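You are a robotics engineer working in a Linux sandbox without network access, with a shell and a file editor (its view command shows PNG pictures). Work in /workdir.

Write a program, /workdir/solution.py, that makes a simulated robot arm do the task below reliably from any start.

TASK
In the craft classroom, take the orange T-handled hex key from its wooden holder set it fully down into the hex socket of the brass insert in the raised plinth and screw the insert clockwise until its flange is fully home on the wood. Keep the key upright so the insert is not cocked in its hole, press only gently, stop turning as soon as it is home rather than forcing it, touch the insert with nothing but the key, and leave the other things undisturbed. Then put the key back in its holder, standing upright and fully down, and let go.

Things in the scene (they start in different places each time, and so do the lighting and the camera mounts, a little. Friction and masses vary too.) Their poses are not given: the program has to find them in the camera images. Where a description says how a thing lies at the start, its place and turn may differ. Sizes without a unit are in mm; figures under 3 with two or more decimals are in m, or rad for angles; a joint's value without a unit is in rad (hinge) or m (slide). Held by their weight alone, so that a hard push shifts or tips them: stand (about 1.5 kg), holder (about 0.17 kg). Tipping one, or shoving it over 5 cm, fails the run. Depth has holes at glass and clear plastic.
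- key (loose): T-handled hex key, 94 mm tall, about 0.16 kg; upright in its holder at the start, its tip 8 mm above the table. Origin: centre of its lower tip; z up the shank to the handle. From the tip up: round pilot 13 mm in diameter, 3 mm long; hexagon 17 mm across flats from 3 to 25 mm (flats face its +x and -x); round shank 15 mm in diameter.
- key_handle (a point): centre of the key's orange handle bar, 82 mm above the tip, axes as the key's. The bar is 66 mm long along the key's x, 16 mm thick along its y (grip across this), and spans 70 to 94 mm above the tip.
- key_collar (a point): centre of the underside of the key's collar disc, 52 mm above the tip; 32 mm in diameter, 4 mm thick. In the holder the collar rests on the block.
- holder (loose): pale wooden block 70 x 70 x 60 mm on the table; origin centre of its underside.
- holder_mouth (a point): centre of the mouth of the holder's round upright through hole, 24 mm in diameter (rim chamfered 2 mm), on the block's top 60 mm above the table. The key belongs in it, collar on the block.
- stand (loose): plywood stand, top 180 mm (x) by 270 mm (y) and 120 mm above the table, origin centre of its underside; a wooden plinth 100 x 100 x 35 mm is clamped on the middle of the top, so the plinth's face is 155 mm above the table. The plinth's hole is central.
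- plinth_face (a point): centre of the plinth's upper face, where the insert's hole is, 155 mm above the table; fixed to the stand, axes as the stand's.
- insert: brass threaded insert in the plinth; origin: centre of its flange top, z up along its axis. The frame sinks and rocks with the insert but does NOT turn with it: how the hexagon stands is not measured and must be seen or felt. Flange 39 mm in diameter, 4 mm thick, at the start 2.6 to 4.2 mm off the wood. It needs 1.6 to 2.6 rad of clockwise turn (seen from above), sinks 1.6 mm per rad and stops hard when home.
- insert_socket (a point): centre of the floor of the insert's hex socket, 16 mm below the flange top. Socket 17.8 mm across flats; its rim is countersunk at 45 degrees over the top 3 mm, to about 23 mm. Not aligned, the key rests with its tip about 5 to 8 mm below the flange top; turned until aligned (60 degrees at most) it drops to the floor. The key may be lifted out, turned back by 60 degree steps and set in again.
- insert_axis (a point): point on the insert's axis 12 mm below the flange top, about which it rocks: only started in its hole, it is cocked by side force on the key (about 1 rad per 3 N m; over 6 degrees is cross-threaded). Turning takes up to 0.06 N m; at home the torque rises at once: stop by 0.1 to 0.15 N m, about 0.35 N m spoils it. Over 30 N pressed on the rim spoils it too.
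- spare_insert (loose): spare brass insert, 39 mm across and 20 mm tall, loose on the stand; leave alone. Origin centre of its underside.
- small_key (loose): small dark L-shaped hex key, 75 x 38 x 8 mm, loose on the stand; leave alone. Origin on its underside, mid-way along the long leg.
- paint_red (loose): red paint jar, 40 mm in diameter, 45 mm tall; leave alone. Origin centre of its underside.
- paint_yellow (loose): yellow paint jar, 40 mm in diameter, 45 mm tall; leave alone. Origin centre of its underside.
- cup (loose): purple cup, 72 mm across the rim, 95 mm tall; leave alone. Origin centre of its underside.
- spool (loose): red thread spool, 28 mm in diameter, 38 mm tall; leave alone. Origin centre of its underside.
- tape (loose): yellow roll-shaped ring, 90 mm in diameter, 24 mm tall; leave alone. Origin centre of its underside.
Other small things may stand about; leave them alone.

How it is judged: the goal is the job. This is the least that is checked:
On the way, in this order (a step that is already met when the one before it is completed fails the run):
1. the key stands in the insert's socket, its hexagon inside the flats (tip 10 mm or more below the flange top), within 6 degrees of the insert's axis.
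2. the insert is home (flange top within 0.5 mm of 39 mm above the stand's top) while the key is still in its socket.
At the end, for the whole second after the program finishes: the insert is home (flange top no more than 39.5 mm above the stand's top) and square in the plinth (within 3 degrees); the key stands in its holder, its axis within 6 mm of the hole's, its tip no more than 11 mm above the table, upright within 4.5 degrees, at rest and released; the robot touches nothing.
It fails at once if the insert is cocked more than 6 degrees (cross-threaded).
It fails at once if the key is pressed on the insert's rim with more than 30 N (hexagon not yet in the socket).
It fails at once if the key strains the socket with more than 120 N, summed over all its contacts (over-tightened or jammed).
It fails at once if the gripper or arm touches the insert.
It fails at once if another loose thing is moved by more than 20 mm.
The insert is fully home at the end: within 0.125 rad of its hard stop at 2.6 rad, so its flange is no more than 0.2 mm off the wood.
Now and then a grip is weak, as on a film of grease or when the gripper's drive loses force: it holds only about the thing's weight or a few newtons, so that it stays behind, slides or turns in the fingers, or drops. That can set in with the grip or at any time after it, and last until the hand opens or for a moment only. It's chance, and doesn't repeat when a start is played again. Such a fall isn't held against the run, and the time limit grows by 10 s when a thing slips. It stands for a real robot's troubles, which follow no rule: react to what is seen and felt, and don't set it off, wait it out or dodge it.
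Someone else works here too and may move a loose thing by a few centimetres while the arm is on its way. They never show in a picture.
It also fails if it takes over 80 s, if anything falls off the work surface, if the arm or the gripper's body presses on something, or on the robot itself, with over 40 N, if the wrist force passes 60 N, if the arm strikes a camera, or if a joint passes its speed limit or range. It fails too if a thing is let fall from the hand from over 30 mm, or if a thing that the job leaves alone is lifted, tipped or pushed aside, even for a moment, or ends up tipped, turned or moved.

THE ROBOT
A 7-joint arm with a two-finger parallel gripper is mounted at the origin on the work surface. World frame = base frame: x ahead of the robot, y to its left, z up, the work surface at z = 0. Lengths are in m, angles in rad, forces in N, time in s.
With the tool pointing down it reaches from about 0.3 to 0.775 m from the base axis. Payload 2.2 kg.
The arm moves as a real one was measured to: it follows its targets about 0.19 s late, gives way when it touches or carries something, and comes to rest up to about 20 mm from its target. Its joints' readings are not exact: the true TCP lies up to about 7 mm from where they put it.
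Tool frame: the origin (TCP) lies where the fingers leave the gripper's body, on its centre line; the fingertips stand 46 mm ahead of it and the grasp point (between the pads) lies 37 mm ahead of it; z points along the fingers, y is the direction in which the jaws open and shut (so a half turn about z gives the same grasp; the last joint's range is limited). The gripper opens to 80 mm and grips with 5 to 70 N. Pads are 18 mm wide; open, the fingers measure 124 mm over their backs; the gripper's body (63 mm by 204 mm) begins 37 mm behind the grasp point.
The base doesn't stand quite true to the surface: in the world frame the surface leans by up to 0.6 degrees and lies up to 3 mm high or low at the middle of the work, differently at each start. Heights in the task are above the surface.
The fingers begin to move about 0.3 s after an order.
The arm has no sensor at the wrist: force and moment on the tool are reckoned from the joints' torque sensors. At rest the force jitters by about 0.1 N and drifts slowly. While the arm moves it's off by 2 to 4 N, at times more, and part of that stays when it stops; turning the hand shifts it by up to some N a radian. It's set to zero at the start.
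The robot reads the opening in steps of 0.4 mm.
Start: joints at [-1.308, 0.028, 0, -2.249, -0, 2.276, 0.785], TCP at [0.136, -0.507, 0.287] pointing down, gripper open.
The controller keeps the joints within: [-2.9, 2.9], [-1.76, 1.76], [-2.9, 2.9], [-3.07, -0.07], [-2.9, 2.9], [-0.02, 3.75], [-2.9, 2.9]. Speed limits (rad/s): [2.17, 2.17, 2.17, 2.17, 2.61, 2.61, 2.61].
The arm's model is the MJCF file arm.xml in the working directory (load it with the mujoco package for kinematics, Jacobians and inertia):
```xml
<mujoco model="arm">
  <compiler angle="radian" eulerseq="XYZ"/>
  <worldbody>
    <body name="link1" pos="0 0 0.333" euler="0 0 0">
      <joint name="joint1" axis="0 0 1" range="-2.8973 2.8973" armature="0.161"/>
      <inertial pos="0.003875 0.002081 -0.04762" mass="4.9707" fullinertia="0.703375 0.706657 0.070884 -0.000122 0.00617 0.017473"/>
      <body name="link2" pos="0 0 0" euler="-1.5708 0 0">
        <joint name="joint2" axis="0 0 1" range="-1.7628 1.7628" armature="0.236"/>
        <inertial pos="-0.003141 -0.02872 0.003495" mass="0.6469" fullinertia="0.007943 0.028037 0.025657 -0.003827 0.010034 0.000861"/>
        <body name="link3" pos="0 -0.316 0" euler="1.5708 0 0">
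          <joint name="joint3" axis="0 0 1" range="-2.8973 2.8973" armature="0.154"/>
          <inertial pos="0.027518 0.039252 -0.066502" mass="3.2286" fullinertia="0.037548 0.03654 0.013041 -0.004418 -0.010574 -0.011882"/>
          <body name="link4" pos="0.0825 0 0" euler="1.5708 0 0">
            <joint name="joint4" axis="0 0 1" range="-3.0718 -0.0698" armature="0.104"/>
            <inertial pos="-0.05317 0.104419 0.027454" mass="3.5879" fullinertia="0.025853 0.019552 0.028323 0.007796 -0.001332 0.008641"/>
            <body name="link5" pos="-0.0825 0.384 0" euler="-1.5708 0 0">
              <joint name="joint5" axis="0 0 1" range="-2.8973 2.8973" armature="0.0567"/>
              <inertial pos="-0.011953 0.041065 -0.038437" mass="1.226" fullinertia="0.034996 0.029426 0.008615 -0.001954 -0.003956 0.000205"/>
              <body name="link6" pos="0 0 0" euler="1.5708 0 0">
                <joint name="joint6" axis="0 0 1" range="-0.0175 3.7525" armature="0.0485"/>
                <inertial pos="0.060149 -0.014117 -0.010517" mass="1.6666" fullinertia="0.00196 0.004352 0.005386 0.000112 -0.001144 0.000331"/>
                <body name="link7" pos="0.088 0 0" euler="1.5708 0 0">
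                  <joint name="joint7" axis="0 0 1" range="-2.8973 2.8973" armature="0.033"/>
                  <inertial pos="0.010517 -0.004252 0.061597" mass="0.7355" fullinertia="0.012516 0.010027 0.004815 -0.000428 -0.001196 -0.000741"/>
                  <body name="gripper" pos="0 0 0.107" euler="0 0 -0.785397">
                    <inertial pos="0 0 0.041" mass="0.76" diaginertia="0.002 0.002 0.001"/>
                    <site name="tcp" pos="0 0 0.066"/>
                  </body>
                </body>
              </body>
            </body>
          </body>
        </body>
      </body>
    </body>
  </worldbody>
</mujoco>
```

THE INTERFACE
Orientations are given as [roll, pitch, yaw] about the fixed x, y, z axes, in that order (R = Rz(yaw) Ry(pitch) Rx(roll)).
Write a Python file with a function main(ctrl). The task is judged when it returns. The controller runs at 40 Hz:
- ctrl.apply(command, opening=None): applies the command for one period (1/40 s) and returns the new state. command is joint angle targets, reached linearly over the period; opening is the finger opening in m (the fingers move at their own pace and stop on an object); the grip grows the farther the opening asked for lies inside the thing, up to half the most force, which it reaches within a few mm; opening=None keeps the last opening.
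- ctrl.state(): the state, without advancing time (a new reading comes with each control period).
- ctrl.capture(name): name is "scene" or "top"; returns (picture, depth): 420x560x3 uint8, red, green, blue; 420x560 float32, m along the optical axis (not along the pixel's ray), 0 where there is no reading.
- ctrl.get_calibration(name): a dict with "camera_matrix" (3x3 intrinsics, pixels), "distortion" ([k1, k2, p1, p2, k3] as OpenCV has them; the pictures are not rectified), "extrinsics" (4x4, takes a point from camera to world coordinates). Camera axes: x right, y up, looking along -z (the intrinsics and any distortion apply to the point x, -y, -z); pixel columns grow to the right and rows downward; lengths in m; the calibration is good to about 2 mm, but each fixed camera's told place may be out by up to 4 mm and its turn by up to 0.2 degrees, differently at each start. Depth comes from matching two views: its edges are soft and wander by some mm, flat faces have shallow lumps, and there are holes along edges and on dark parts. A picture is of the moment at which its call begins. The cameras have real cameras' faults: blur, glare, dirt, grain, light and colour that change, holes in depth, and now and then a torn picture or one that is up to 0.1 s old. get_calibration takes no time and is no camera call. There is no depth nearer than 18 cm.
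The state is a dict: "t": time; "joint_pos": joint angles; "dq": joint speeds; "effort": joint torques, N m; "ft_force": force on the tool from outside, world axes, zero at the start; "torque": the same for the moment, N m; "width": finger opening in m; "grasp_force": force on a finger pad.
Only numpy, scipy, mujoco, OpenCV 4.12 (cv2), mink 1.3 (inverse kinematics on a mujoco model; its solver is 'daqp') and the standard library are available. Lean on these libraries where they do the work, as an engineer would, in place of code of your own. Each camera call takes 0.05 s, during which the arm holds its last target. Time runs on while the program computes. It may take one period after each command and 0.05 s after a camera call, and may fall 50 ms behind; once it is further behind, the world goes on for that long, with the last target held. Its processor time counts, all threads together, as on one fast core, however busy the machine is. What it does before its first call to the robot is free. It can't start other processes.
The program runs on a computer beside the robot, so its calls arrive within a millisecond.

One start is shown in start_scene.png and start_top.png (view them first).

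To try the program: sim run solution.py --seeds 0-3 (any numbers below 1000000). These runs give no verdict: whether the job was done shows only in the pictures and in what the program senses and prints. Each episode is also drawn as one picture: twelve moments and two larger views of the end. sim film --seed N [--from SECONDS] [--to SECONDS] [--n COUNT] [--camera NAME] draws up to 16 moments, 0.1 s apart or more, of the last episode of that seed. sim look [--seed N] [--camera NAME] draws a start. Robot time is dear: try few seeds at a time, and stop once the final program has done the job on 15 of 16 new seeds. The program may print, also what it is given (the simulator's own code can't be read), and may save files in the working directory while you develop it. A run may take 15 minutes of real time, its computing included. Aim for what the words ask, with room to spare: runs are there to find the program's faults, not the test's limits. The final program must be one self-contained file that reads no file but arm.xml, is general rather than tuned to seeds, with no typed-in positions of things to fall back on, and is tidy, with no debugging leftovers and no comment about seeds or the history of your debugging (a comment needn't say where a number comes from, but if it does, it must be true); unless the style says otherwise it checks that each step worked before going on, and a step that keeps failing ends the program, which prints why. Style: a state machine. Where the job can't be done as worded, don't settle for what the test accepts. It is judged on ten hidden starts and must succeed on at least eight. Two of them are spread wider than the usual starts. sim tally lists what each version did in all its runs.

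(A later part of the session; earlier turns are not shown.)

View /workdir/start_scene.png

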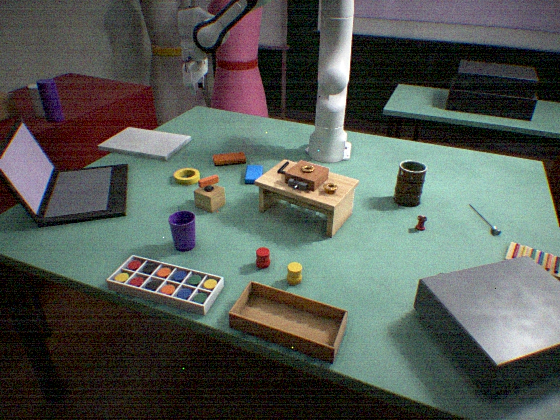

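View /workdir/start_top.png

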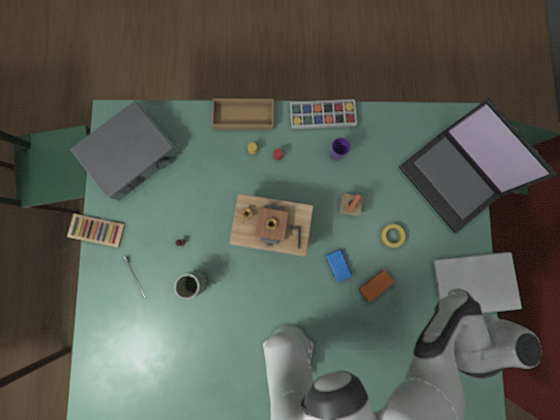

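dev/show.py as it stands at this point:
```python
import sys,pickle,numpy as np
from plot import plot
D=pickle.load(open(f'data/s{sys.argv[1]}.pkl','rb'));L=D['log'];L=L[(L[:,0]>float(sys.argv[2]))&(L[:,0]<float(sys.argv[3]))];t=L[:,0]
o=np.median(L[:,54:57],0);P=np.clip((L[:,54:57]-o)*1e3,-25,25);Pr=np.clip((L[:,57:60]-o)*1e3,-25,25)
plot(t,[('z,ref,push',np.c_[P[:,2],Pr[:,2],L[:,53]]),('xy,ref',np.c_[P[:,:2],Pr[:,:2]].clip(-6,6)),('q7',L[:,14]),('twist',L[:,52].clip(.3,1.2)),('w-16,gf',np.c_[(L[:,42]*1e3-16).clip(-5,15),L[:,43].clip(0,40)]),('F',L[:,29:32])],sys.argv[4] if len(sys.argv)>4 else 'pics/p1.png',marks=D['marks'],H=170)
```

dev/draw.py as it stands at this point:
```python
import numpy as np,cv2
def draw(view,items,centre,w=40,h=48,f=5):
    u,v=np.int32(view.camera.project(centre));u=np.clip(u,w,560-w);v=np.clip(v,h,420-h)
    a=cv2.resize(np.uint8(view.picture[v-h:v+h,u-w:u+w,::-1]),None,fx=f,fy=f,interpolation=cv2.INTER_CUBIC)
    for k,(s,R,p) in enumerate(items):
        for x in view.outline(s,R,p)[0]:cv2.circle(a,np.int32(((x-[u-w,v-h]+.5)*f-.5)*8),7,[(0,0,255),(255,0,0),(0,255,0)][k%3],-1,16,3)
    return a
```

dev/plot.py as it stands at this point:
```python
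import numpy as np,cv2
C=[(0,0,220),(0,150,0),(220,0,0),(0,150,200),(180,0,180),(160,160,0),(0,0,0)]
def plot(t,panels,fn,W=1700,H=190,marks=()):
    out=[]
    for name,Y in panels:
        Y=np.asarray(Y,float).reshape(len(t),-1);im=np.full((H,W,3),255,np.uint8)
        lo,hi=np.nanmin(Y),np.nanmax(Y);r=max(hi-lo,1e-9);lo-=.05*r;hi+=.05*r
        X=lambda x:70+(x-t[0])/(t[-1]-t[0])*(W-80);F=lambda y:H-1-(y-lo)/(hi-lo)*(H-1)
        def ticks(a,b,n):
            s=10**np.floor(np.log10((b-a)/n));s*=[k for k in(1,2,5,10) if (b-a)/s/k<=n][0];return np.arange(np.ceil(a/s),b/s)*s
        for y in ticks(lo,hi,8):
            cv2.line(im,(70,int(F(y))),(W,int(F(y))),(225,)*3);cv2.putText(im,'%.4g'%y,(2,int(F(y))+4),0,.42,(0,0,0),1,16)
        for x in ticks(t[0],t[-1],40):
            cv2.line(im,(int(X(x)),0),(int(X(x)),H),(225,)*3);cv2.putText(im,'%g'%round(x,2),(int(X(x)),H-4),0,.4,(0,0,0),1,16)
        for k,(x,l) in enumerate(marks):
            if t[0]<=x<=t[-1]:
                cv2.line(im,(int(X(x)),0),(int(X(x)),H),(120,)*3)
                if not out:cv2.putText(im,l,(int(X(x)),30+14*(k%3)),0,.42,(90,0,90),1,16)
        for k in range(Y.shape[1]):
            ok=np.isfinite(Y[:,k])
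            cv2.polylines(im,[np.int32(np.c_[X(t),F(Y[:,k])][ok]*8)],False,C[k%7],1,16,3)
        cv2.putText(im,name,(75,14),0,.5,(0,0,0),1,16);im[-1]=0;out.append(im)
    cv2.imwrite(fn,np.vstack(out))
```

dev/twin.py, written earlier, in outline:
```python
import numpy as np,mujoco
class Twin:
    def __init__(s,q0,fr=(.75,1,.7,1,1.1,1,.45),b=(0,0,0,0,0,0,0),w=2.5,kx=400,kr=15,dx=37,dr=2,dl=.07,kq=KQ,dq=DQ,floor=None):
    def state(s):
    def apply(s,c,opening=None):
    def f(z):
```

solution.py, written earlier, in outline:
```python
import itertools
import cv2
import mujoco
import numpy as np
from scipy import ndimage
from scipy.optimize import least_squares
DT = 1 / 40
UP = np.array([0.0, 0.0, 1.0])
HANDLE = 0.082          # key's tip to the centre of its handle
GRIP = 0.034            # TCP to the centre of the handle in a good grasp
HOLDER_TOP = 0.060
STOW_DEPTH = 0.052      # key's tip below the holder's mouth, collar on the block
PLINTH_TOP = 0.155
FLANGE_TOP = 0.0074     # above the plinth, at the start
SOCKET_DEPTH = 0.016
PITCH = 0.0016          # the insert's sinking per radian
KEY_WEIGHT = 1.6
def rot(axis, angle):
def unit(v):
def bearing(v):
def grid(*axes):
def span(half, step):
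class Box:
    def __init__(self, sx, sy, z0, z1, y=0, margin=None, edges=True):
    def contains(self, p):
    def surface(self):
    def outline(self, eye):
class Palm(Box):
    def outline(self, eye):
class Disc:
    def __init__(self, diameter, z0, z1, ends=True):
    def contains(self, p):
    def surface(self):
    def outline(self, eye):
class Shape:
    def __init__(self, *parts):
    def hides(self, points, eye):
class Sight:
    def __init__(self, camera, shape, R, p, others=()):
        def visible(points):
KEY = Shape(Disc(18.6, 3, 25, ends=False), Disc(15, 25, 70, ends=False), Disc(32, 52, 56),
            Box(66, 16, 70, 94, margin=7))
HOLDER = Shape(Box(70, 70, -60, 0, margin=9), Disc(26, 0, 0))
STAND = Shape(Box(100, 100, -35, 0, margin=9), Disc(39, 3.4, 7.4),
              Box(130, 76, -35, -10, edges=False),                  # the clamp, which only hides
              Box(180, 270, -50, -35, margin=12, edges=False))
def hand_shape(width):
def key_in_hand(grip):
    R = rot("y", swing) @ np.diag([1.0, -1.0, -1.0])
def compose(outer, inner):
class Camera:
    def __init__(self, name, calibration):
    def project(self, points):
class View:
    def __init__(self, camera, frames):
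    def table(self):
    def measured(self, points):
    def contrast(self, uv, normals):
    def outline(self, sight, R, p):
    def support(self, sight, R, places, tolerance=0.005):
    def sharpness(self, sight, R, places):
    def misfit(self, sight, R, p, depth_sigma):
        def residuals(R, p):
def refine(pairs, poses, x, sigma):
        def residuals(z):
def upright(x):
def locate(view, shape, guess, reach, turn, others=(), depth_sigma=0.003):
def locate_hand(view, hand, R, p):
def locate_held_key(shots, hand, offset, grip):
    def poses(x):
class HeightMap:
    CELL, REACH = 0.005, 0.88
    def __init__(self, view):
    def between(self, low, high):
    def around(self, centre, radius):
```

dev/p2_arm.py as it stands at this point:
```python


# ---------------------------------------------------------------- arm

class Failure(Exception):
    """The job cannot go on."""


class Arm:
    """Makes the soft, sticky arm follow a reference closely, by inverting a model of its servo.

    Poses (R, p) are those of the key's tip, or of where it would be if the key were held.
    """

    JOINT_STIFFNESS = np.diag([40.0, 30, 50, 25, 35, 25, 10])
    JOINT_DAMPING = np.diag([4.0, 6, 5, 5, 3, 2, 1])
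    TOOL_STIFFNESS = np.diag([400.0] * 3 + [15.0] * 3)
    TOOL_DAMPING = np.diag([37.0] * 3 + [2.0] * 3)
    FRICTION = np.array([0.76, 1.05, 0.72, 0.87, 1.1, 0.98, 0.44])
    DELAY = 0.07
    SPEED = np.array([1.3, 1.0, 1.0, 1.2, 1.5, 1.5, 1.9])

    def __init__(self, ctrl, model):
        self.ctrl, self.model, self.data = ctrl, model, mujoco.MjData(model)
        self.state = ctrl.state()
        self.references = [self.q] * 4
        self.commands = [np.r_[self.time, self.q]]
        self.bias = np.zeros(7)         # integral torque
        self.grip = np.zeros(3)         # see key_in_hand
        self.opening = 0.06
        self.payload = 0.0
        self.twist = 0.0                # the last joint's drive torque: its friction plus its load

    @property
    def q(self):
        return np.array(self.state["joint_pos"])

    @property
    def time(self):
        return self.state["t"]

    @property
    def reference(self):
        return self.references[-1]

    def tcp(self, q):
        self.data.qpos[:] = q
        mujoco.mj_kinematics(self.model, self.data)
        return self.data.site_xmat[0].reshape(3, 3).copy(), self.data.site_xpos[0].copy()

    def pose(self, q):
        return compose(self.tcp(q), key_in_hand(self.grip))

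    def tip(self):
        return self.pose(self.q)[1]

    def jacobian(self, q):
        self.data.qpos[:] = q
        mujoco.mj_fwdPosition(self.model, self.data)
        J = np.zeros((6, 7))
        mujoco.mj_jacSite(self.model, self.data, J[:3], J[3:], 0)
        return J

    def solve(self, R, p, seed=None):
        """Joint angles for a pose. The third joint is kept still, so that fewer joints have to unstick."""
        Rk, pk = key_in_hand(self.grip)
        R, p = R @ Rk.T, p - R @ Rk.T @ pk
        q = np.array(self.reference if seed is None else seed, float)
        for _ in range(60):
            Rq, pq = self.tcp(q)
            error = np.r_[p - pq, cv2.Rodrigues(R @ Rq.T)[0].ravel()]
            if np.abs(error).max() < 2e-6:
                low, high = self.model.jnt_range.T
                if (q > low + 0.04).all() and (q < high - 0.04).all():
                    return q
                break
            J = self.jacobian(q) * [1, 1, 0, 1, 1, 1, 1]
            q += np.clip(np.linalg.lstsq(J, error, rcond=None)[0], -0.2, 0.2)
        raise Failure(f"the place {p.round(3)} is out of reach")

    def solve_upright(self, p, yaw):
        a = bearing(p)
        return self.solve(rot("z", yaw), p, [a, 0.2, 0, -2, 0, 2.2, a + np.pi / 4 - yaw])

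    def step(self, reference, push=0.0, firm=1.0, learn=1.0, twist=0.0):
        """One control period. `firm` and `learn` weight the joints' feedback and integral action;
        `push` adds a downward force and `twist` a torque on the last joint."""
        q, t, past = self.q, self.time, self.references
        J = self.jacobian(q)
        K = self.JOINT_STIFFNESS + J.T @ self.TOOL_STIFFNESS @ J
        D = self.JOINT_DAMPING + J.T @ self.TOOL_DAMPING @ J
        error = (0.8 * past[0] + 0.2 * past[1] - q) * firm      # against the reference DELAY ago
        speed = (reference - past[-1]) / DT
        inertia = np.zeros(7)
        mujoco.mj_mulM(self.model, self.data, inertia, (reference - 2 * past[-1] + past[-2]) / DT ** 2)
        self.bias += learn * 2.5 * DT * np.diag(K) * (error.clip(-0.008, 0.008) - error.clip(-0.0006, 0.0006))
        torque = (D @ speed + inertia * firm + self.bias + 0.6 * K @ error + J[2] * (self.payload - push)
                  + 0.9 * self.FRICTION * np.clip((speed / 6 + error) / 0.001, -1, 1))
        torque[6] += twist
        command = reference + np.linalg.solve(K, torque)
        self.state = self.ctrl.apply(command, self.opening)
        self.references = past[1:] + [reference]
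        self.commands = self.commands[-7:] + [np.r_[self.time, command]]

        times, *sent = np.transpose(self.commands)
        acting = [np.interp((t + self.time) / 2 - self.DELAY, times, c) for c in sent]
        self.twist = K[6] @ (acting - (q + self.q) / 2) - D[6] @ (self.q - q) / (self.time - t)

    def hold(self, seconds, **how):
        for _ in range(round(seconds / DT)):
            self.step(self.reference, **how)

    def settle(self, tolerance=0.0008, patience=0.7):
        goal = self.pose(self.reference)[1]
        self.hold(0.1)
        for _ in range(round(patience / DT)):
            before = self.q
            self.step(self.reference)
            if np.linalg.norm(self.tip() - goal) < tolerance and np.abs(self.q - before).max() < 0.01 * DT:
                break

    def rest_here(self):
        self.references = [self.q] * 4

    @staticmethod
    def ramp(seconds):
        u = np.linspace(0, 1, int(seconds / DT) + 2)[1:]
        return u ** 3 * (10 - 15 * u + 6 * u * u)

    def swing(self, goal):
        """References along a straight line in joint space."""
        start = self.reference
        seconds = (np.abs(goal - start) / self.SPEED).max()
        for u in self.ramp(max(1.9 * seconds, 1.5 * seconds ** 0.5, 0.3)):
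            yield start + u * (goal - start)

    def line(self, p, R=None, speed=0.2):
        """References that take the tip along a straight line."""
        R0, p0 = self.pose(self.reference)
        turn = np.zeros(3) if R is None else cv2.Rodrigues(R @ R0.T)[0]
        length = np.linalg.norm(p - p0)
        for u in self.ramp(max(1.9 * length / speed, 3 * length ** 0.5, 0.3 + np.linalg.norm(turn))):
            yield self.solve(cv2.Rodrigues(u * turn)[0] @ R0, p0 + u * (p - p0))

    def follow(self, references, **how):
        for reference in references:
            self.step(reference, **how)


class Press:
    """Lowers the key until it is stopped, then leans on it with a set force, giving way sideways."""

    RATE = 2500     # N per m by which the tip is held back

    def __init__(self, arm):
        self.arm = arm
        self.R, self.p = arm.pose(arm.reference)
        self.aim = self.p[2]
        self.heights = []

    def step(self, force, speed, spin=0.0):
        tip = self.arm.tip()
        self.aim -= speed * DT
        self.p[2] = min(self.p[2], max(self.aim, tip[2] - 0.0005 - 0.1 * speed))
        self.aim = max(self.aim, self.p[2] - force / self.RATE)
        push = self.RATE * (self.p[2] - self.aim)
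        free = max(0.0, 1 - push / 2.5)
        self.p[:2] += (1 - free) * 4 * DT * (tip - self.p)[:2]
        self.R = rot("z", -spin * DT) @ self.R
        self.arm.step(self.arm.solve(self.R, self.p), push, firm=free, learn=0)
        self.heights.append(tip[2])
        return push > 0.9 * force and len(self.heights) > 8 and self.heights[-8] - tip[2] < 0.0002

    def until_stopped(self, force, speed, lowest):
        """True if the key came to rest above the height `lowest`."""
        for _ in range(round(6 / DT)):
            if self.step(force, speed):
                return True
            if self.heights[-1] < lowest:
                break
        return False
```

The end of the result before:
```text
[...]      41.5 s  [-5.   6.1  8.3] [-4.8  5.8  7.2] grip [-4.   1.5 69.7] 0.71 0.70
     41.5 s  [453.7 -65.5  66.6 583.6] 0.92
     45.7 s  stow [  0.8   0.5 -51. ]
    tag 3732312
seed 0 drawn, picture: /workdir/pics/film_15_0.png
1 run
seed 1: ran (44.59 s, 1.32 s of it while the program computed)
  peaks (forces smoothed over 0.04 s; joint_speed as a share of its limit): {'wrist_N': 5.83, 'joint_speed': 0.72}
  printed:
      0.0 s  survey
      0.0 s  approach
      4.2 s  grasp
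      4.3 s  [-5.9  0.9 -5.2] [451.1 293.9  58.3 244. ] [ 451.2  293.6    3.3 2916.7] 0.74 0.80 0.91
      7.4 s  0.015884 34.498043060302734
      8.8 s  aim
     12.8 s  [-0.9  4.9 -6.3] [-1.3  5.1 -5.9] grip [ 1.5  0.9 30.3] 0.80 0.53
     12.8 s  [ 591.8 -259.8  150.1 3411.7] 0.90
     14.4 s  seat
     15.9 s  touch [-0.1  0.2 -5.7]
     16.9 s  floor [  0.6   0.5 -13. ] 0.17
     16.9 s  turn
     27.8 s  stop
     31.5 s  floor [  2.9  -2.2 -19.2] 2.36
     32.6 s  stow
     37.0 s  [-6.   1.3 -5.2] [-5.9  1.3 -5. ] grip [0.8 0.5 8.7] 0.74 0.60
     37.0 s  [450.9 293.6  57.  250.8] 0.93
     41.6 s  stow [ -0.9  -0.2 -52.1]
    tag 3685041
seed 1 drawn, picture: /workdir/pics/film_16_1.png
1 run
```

```bash
cd /workdir; ls data/s*.pkl; python dev/show.py 0 14.5 37 pics/p1.png; python dev/show.py 1 14 32.5 pics/p2.png
```

View /workdir/pics/p1.png

View /workdir/pics/p2.png

```text
data/s0.pkl
data/s1.pkl
```

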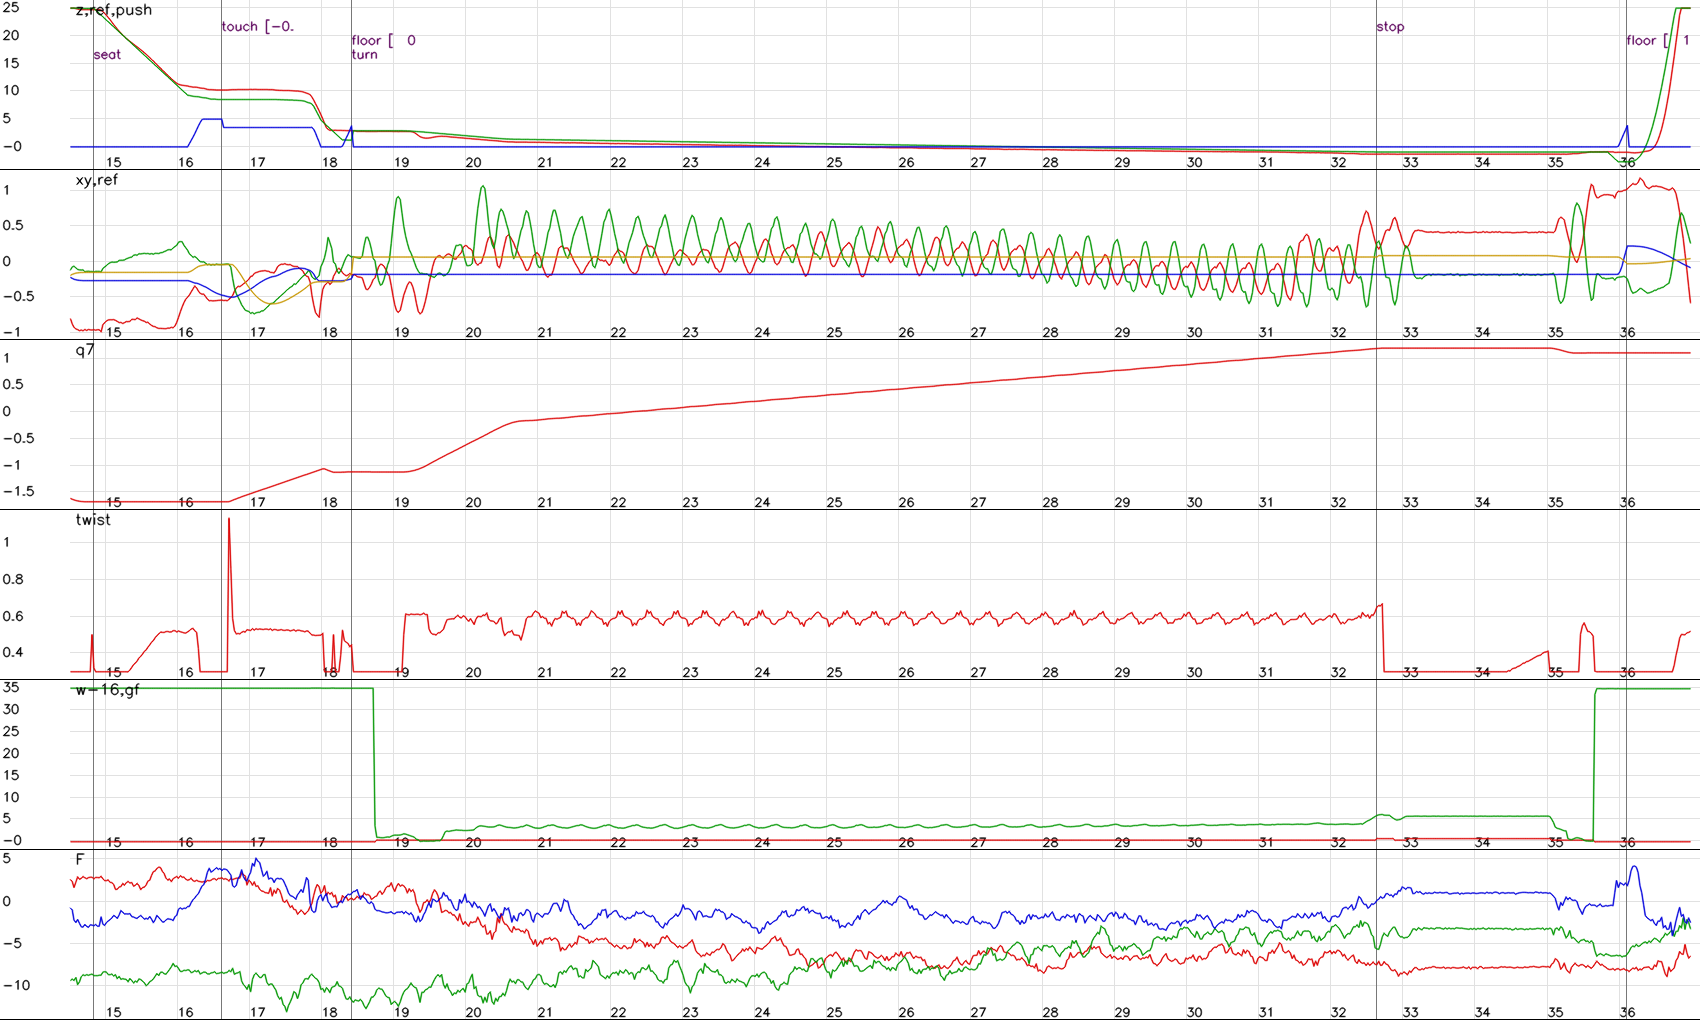

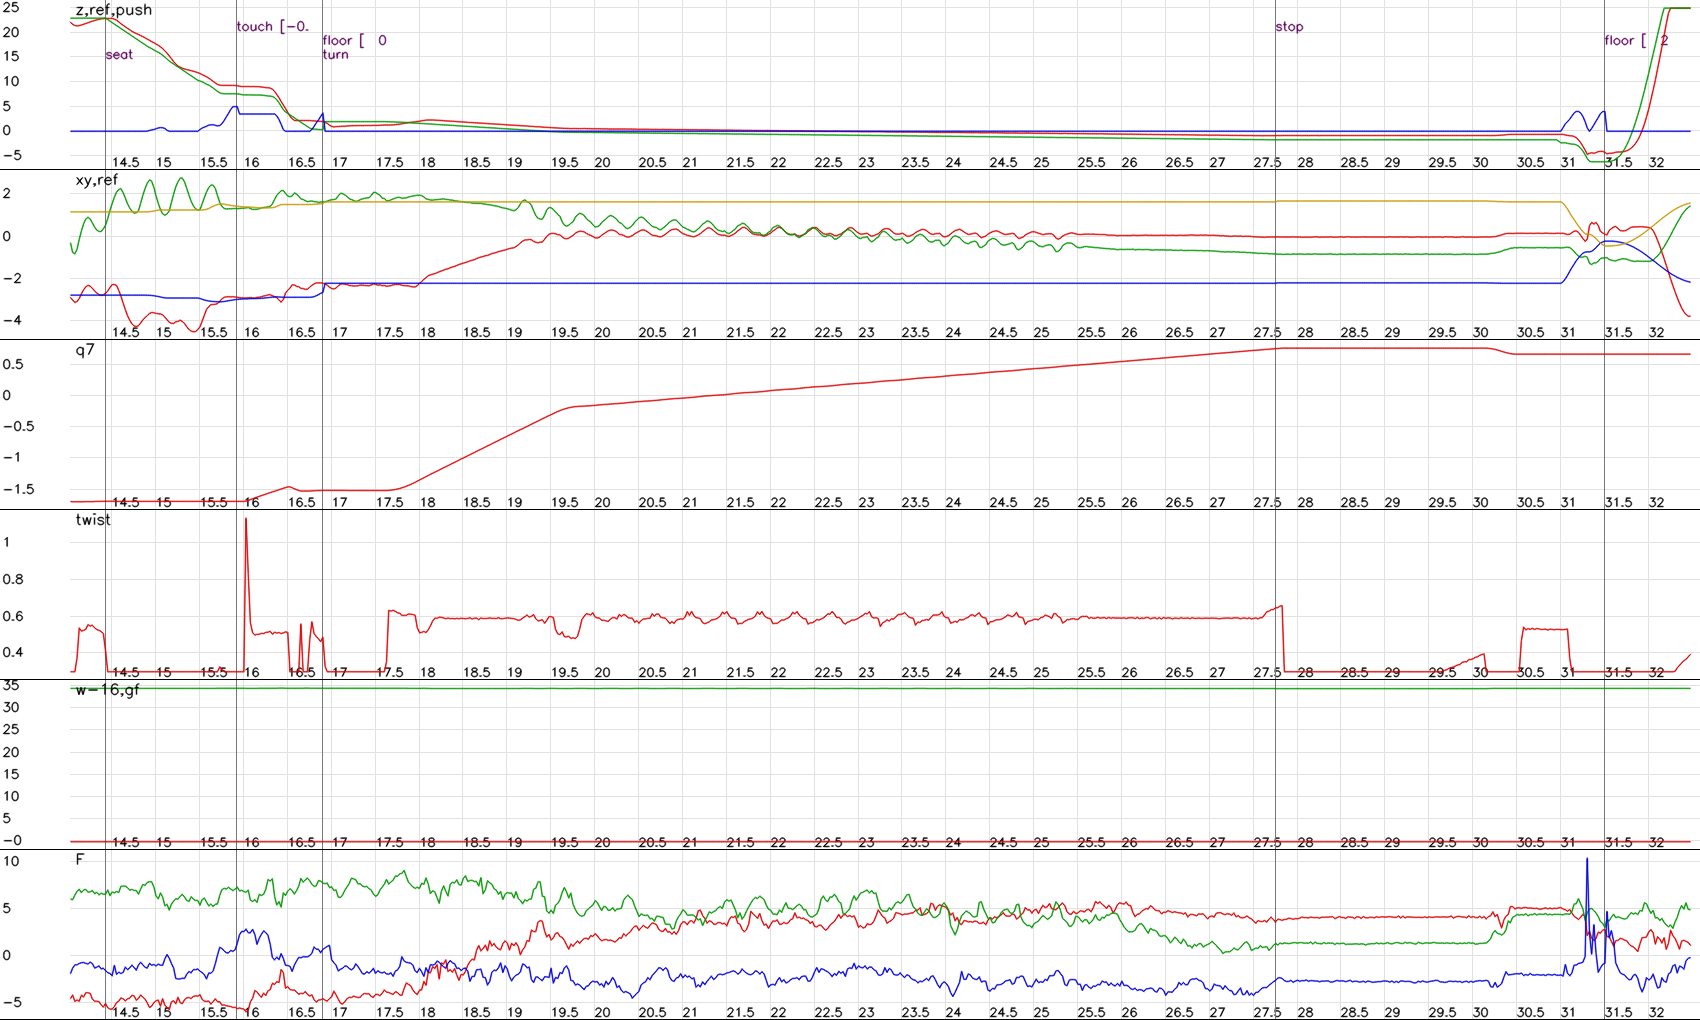

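```bash
cd /workdir; cat > dev/off.py <<'E'
import sys;sys.path.insert(0,'/workdir')
from solution import *
import solution,pickle
from draw import draw
from plot import plot
np.set_printoptions(precision=1,suppress=True,linewidth=160)
class C:
    def state(s):return dict(joint_pos=np.zeros(7),t=0)
A=Arm(C(),mujoco.MjModel.from_xml_path('arm.xml'))
def load(seed):
    D=pickle.load(open(f'data/s{seed}.pkl','rb'));cam={n:Camera(n,c) for n,c in D['cal'].items()}
    D['V']=[(t,View(cam[n],[(im,np.float32(d/1e4))]*3),q,w) for t,n,im,d,q,w in D['views']];return D
E
cat > dev/a9.py <<'E'
from off import *
rows=[]
for seed in(0,1):
    D=load(seed);row=[]
    for i in(3,5):
        shots=[(v,*A.tcp(q)) for t,v,q,w in D['V'][i:i+2]];H=hand_shape(.016);o,_=locate_hand(shots[0][0],H,*shots[0][1:])
        o,g,c=locate_held_key(shots,H,o,np.zeros(3));print(seed,o*1e3,g*1e3,c)
        for V,R,p in shots:
            h=(R,p+o);k=compose(h,key_in_hand(g));cam=V.camera;row.append(draw(V,[(Sight(cam,H,*h,[(KEY,*k)]),*h),(Sight(cam,KEY,*k,[(H,*h)]),*k)],p+R[:,2]*.06,24,28,9))
    rows.append(np.hstack(row))
cv2.imwrite('pics/p1.png',np.vstack(rows))
L=load(0)['log'];L=L[(L[:,0]>20)&(L[:,0]<24)];plot(L[:,0],[('e',(L[:,35:41]-L[:,8:14])*1e3),('bias',L[:,45:52])],'pics/p2.png')
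E
python dev/a9.py
```

View /workdir/pics/p1.png

View /workdir/pics/p2.png

```text
0 [-5.5  1.9  4. ] [-1.9 -4.3 43.1] 0.6957180127763692
0 [-3.9  5.7  7.6] [-3.7  1.2 71.7] 0.7042464183846847
1 [-1.3  5.2 -5.9] [ 1.4  1.  30.3] 0.5345692807009903
1 [-5.7  1.4 -4.5] [ 0.3  0.9 13.5] 0.5960771293814473
```

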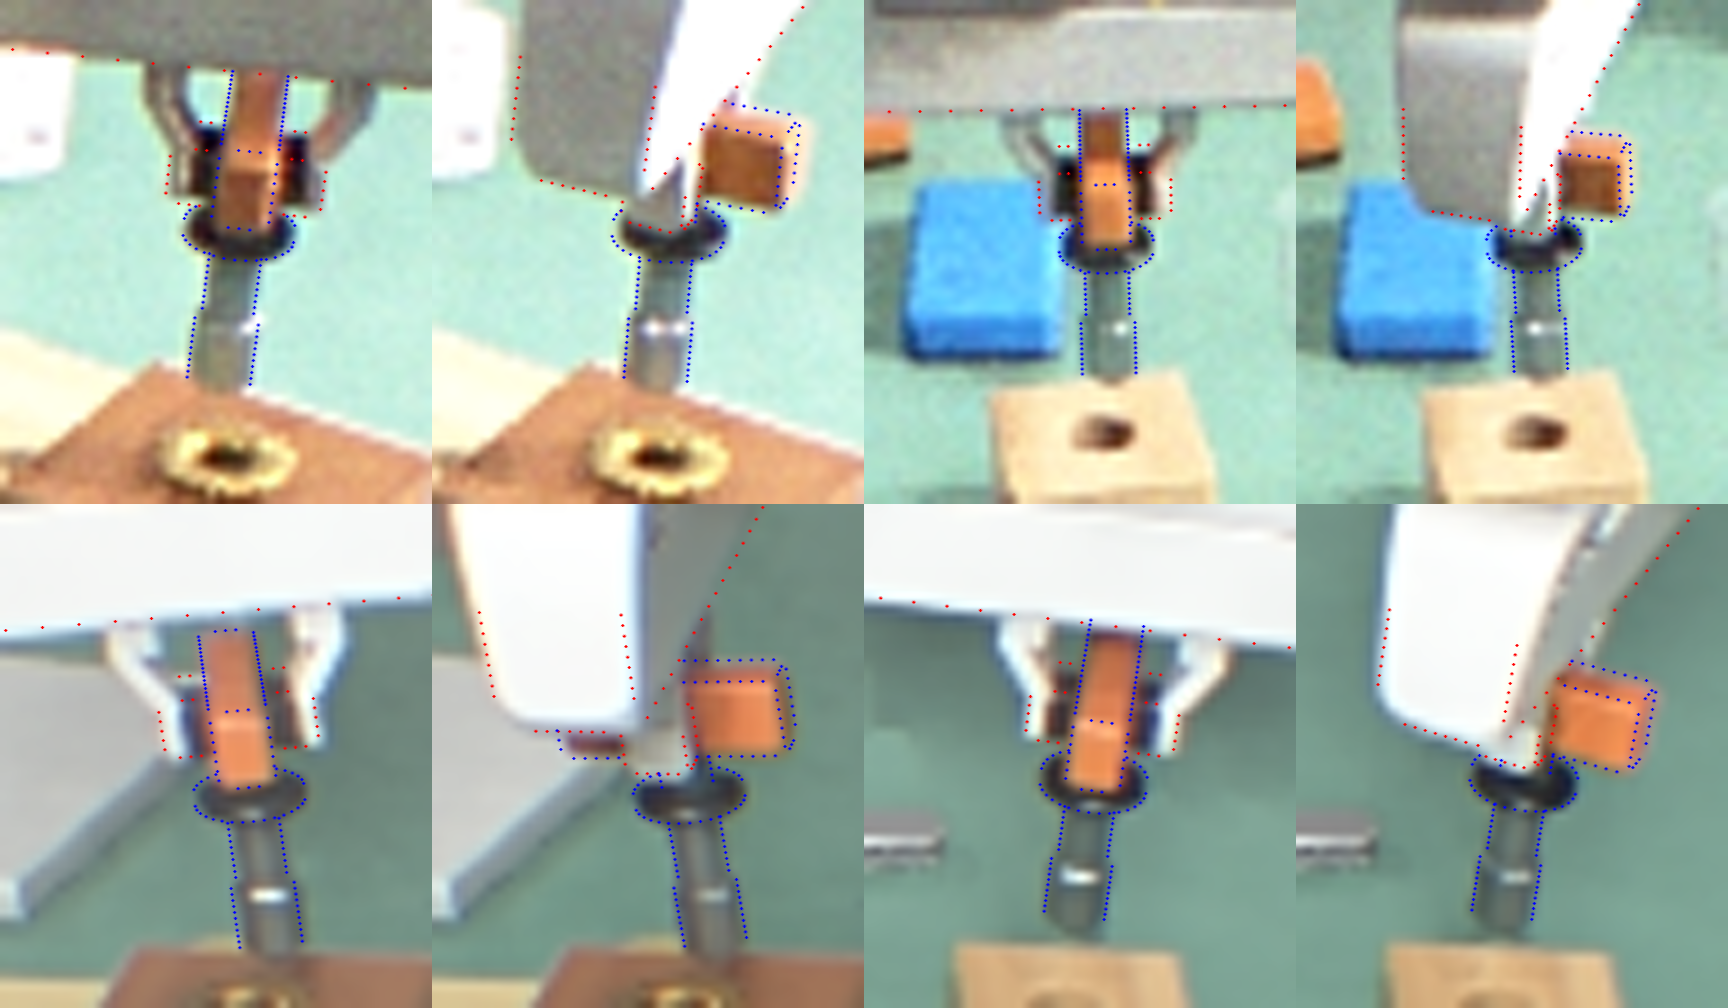

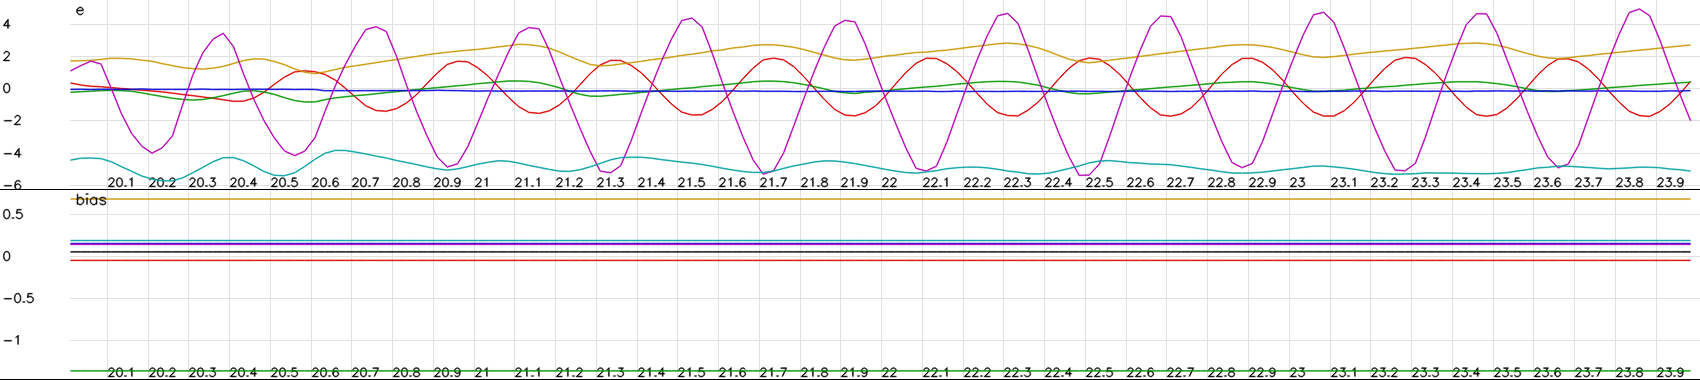

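```bash
cd /workdir; cat > dev/tune2.py <<'E'
import itertools,numpy as np,mujoco
from twin import Twin
from multiprocessing import Pool
src=open('dev/p1_vision.py').read()+open('dev/p2_arm.py').read()
def ev(a):
    fs,ew,lead,kp=a
    s=src.replace("0.9 * self.FRICTION * np.clip((speed / 6 + error) / 0.001, -1, 1)",f"{fs}*self.FRICTION*np.clip((speed/6+error+{lead}*firm*((past[1]-past[0])/DT-self.state['dq']))/np.array([1,1,3,1,{ew},{ew},{ew}])*1e3,-1,1)").replace("0.6 * K @ error",f"{kp}*K@error")
    g={};exec(s,g);out=[]
    for seed in range(5):
        rg=np.random.default_rng(seed);T=Twin(np.array([0,.2,0,-2,0,2.2,.78]),g['Arm'].FRICTION*rg.uniform(.72,1.2,7),rg.normal(0,.15,7)+[0,-.5,0,0,0,0,0],rg.uniform(-3,0))
        st0=T.state
        def st():x=st0();x['dq']=x['dq']+rg.normal(0,.001,7);return x
        T.state=st
        A=g['Arm'](T,mujoco.MjModel.from_xml_path('arm.xml'));p=np.array([.55,.2,.2]);A.follow(A.swing(A.solve_upright(p,0)));E=[];S=[];V=[]
        for dp,sp,tilt in(([0,0,-.04],.2,0),([.003,-.002,0],.2,.04),([0,0,-.02],.02,.04),([0,0,.02],.2,0),([.02,.01,0],.2,-.02),([0,0,-.02],.02,-.02)):
            p=p+dp
            for r in A.line(p,g['rot']('x',tilt),sp):A.step(r);E.append(A.tip()-A.pose(A.references[0])[1])
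            A.hold(.6);S.append(A.tip()-p)
            for i in range(16):A.hold(.025);V.append(T.d.qvel.copy())
        out.append([np.sqrt(np.mean(np.sum(np.square(x),1)))*1e3 for x in(E,S,V)])
    return np.mean(out,0)
if __name__=='__main__':
    G=list(itertools.product((.75,.9),(1,2,4),(0,.04,.08),(.2,.6)));r=np.array(Pool(4).map(ev,G))
    for i in np.argsort(r@[1,1,.1]):print(G[i],r[i].round(2))
E
OMP_NUM_THREADS=1 python dev/tune2.py | (head -12; tail -3)
```

```text
(0.9, 2, 0.08, 0.6) [1.08 0.55 1.56]
(0.9, 4, 0.08, 0.6) [1.1  0.57 1.73]
(0.9, 2, 0.08, 0.2) [1.15 0.59 2.98]
(0.9, 2, 0.04, 0.6) [1.13 0.62 2.95]
(0.9, 1, 0.08, 0.6) [1.09 0.52 4.98]
(0.75, 1, 0.08, 0.6) [1.25 0.62 2.6 ]
(0.9, 4, 0.04, 0.6) [1.15 0.69 3.31]
(0.9, 1, 0.08, 0.2) [1.14 0.57 4.61]
(0.75, 2, 0.08, 0.6) [1.26 0.64 2.89]
(0.9, 4, 0.08, 0.2) [1.23 0.73 2.43]
(0.9, 1, 0.04, 0.6) [1.13 0.59 5.71]
(0.9, 2, 0.04, 0.2) [1.19 0.67 4.46]
```

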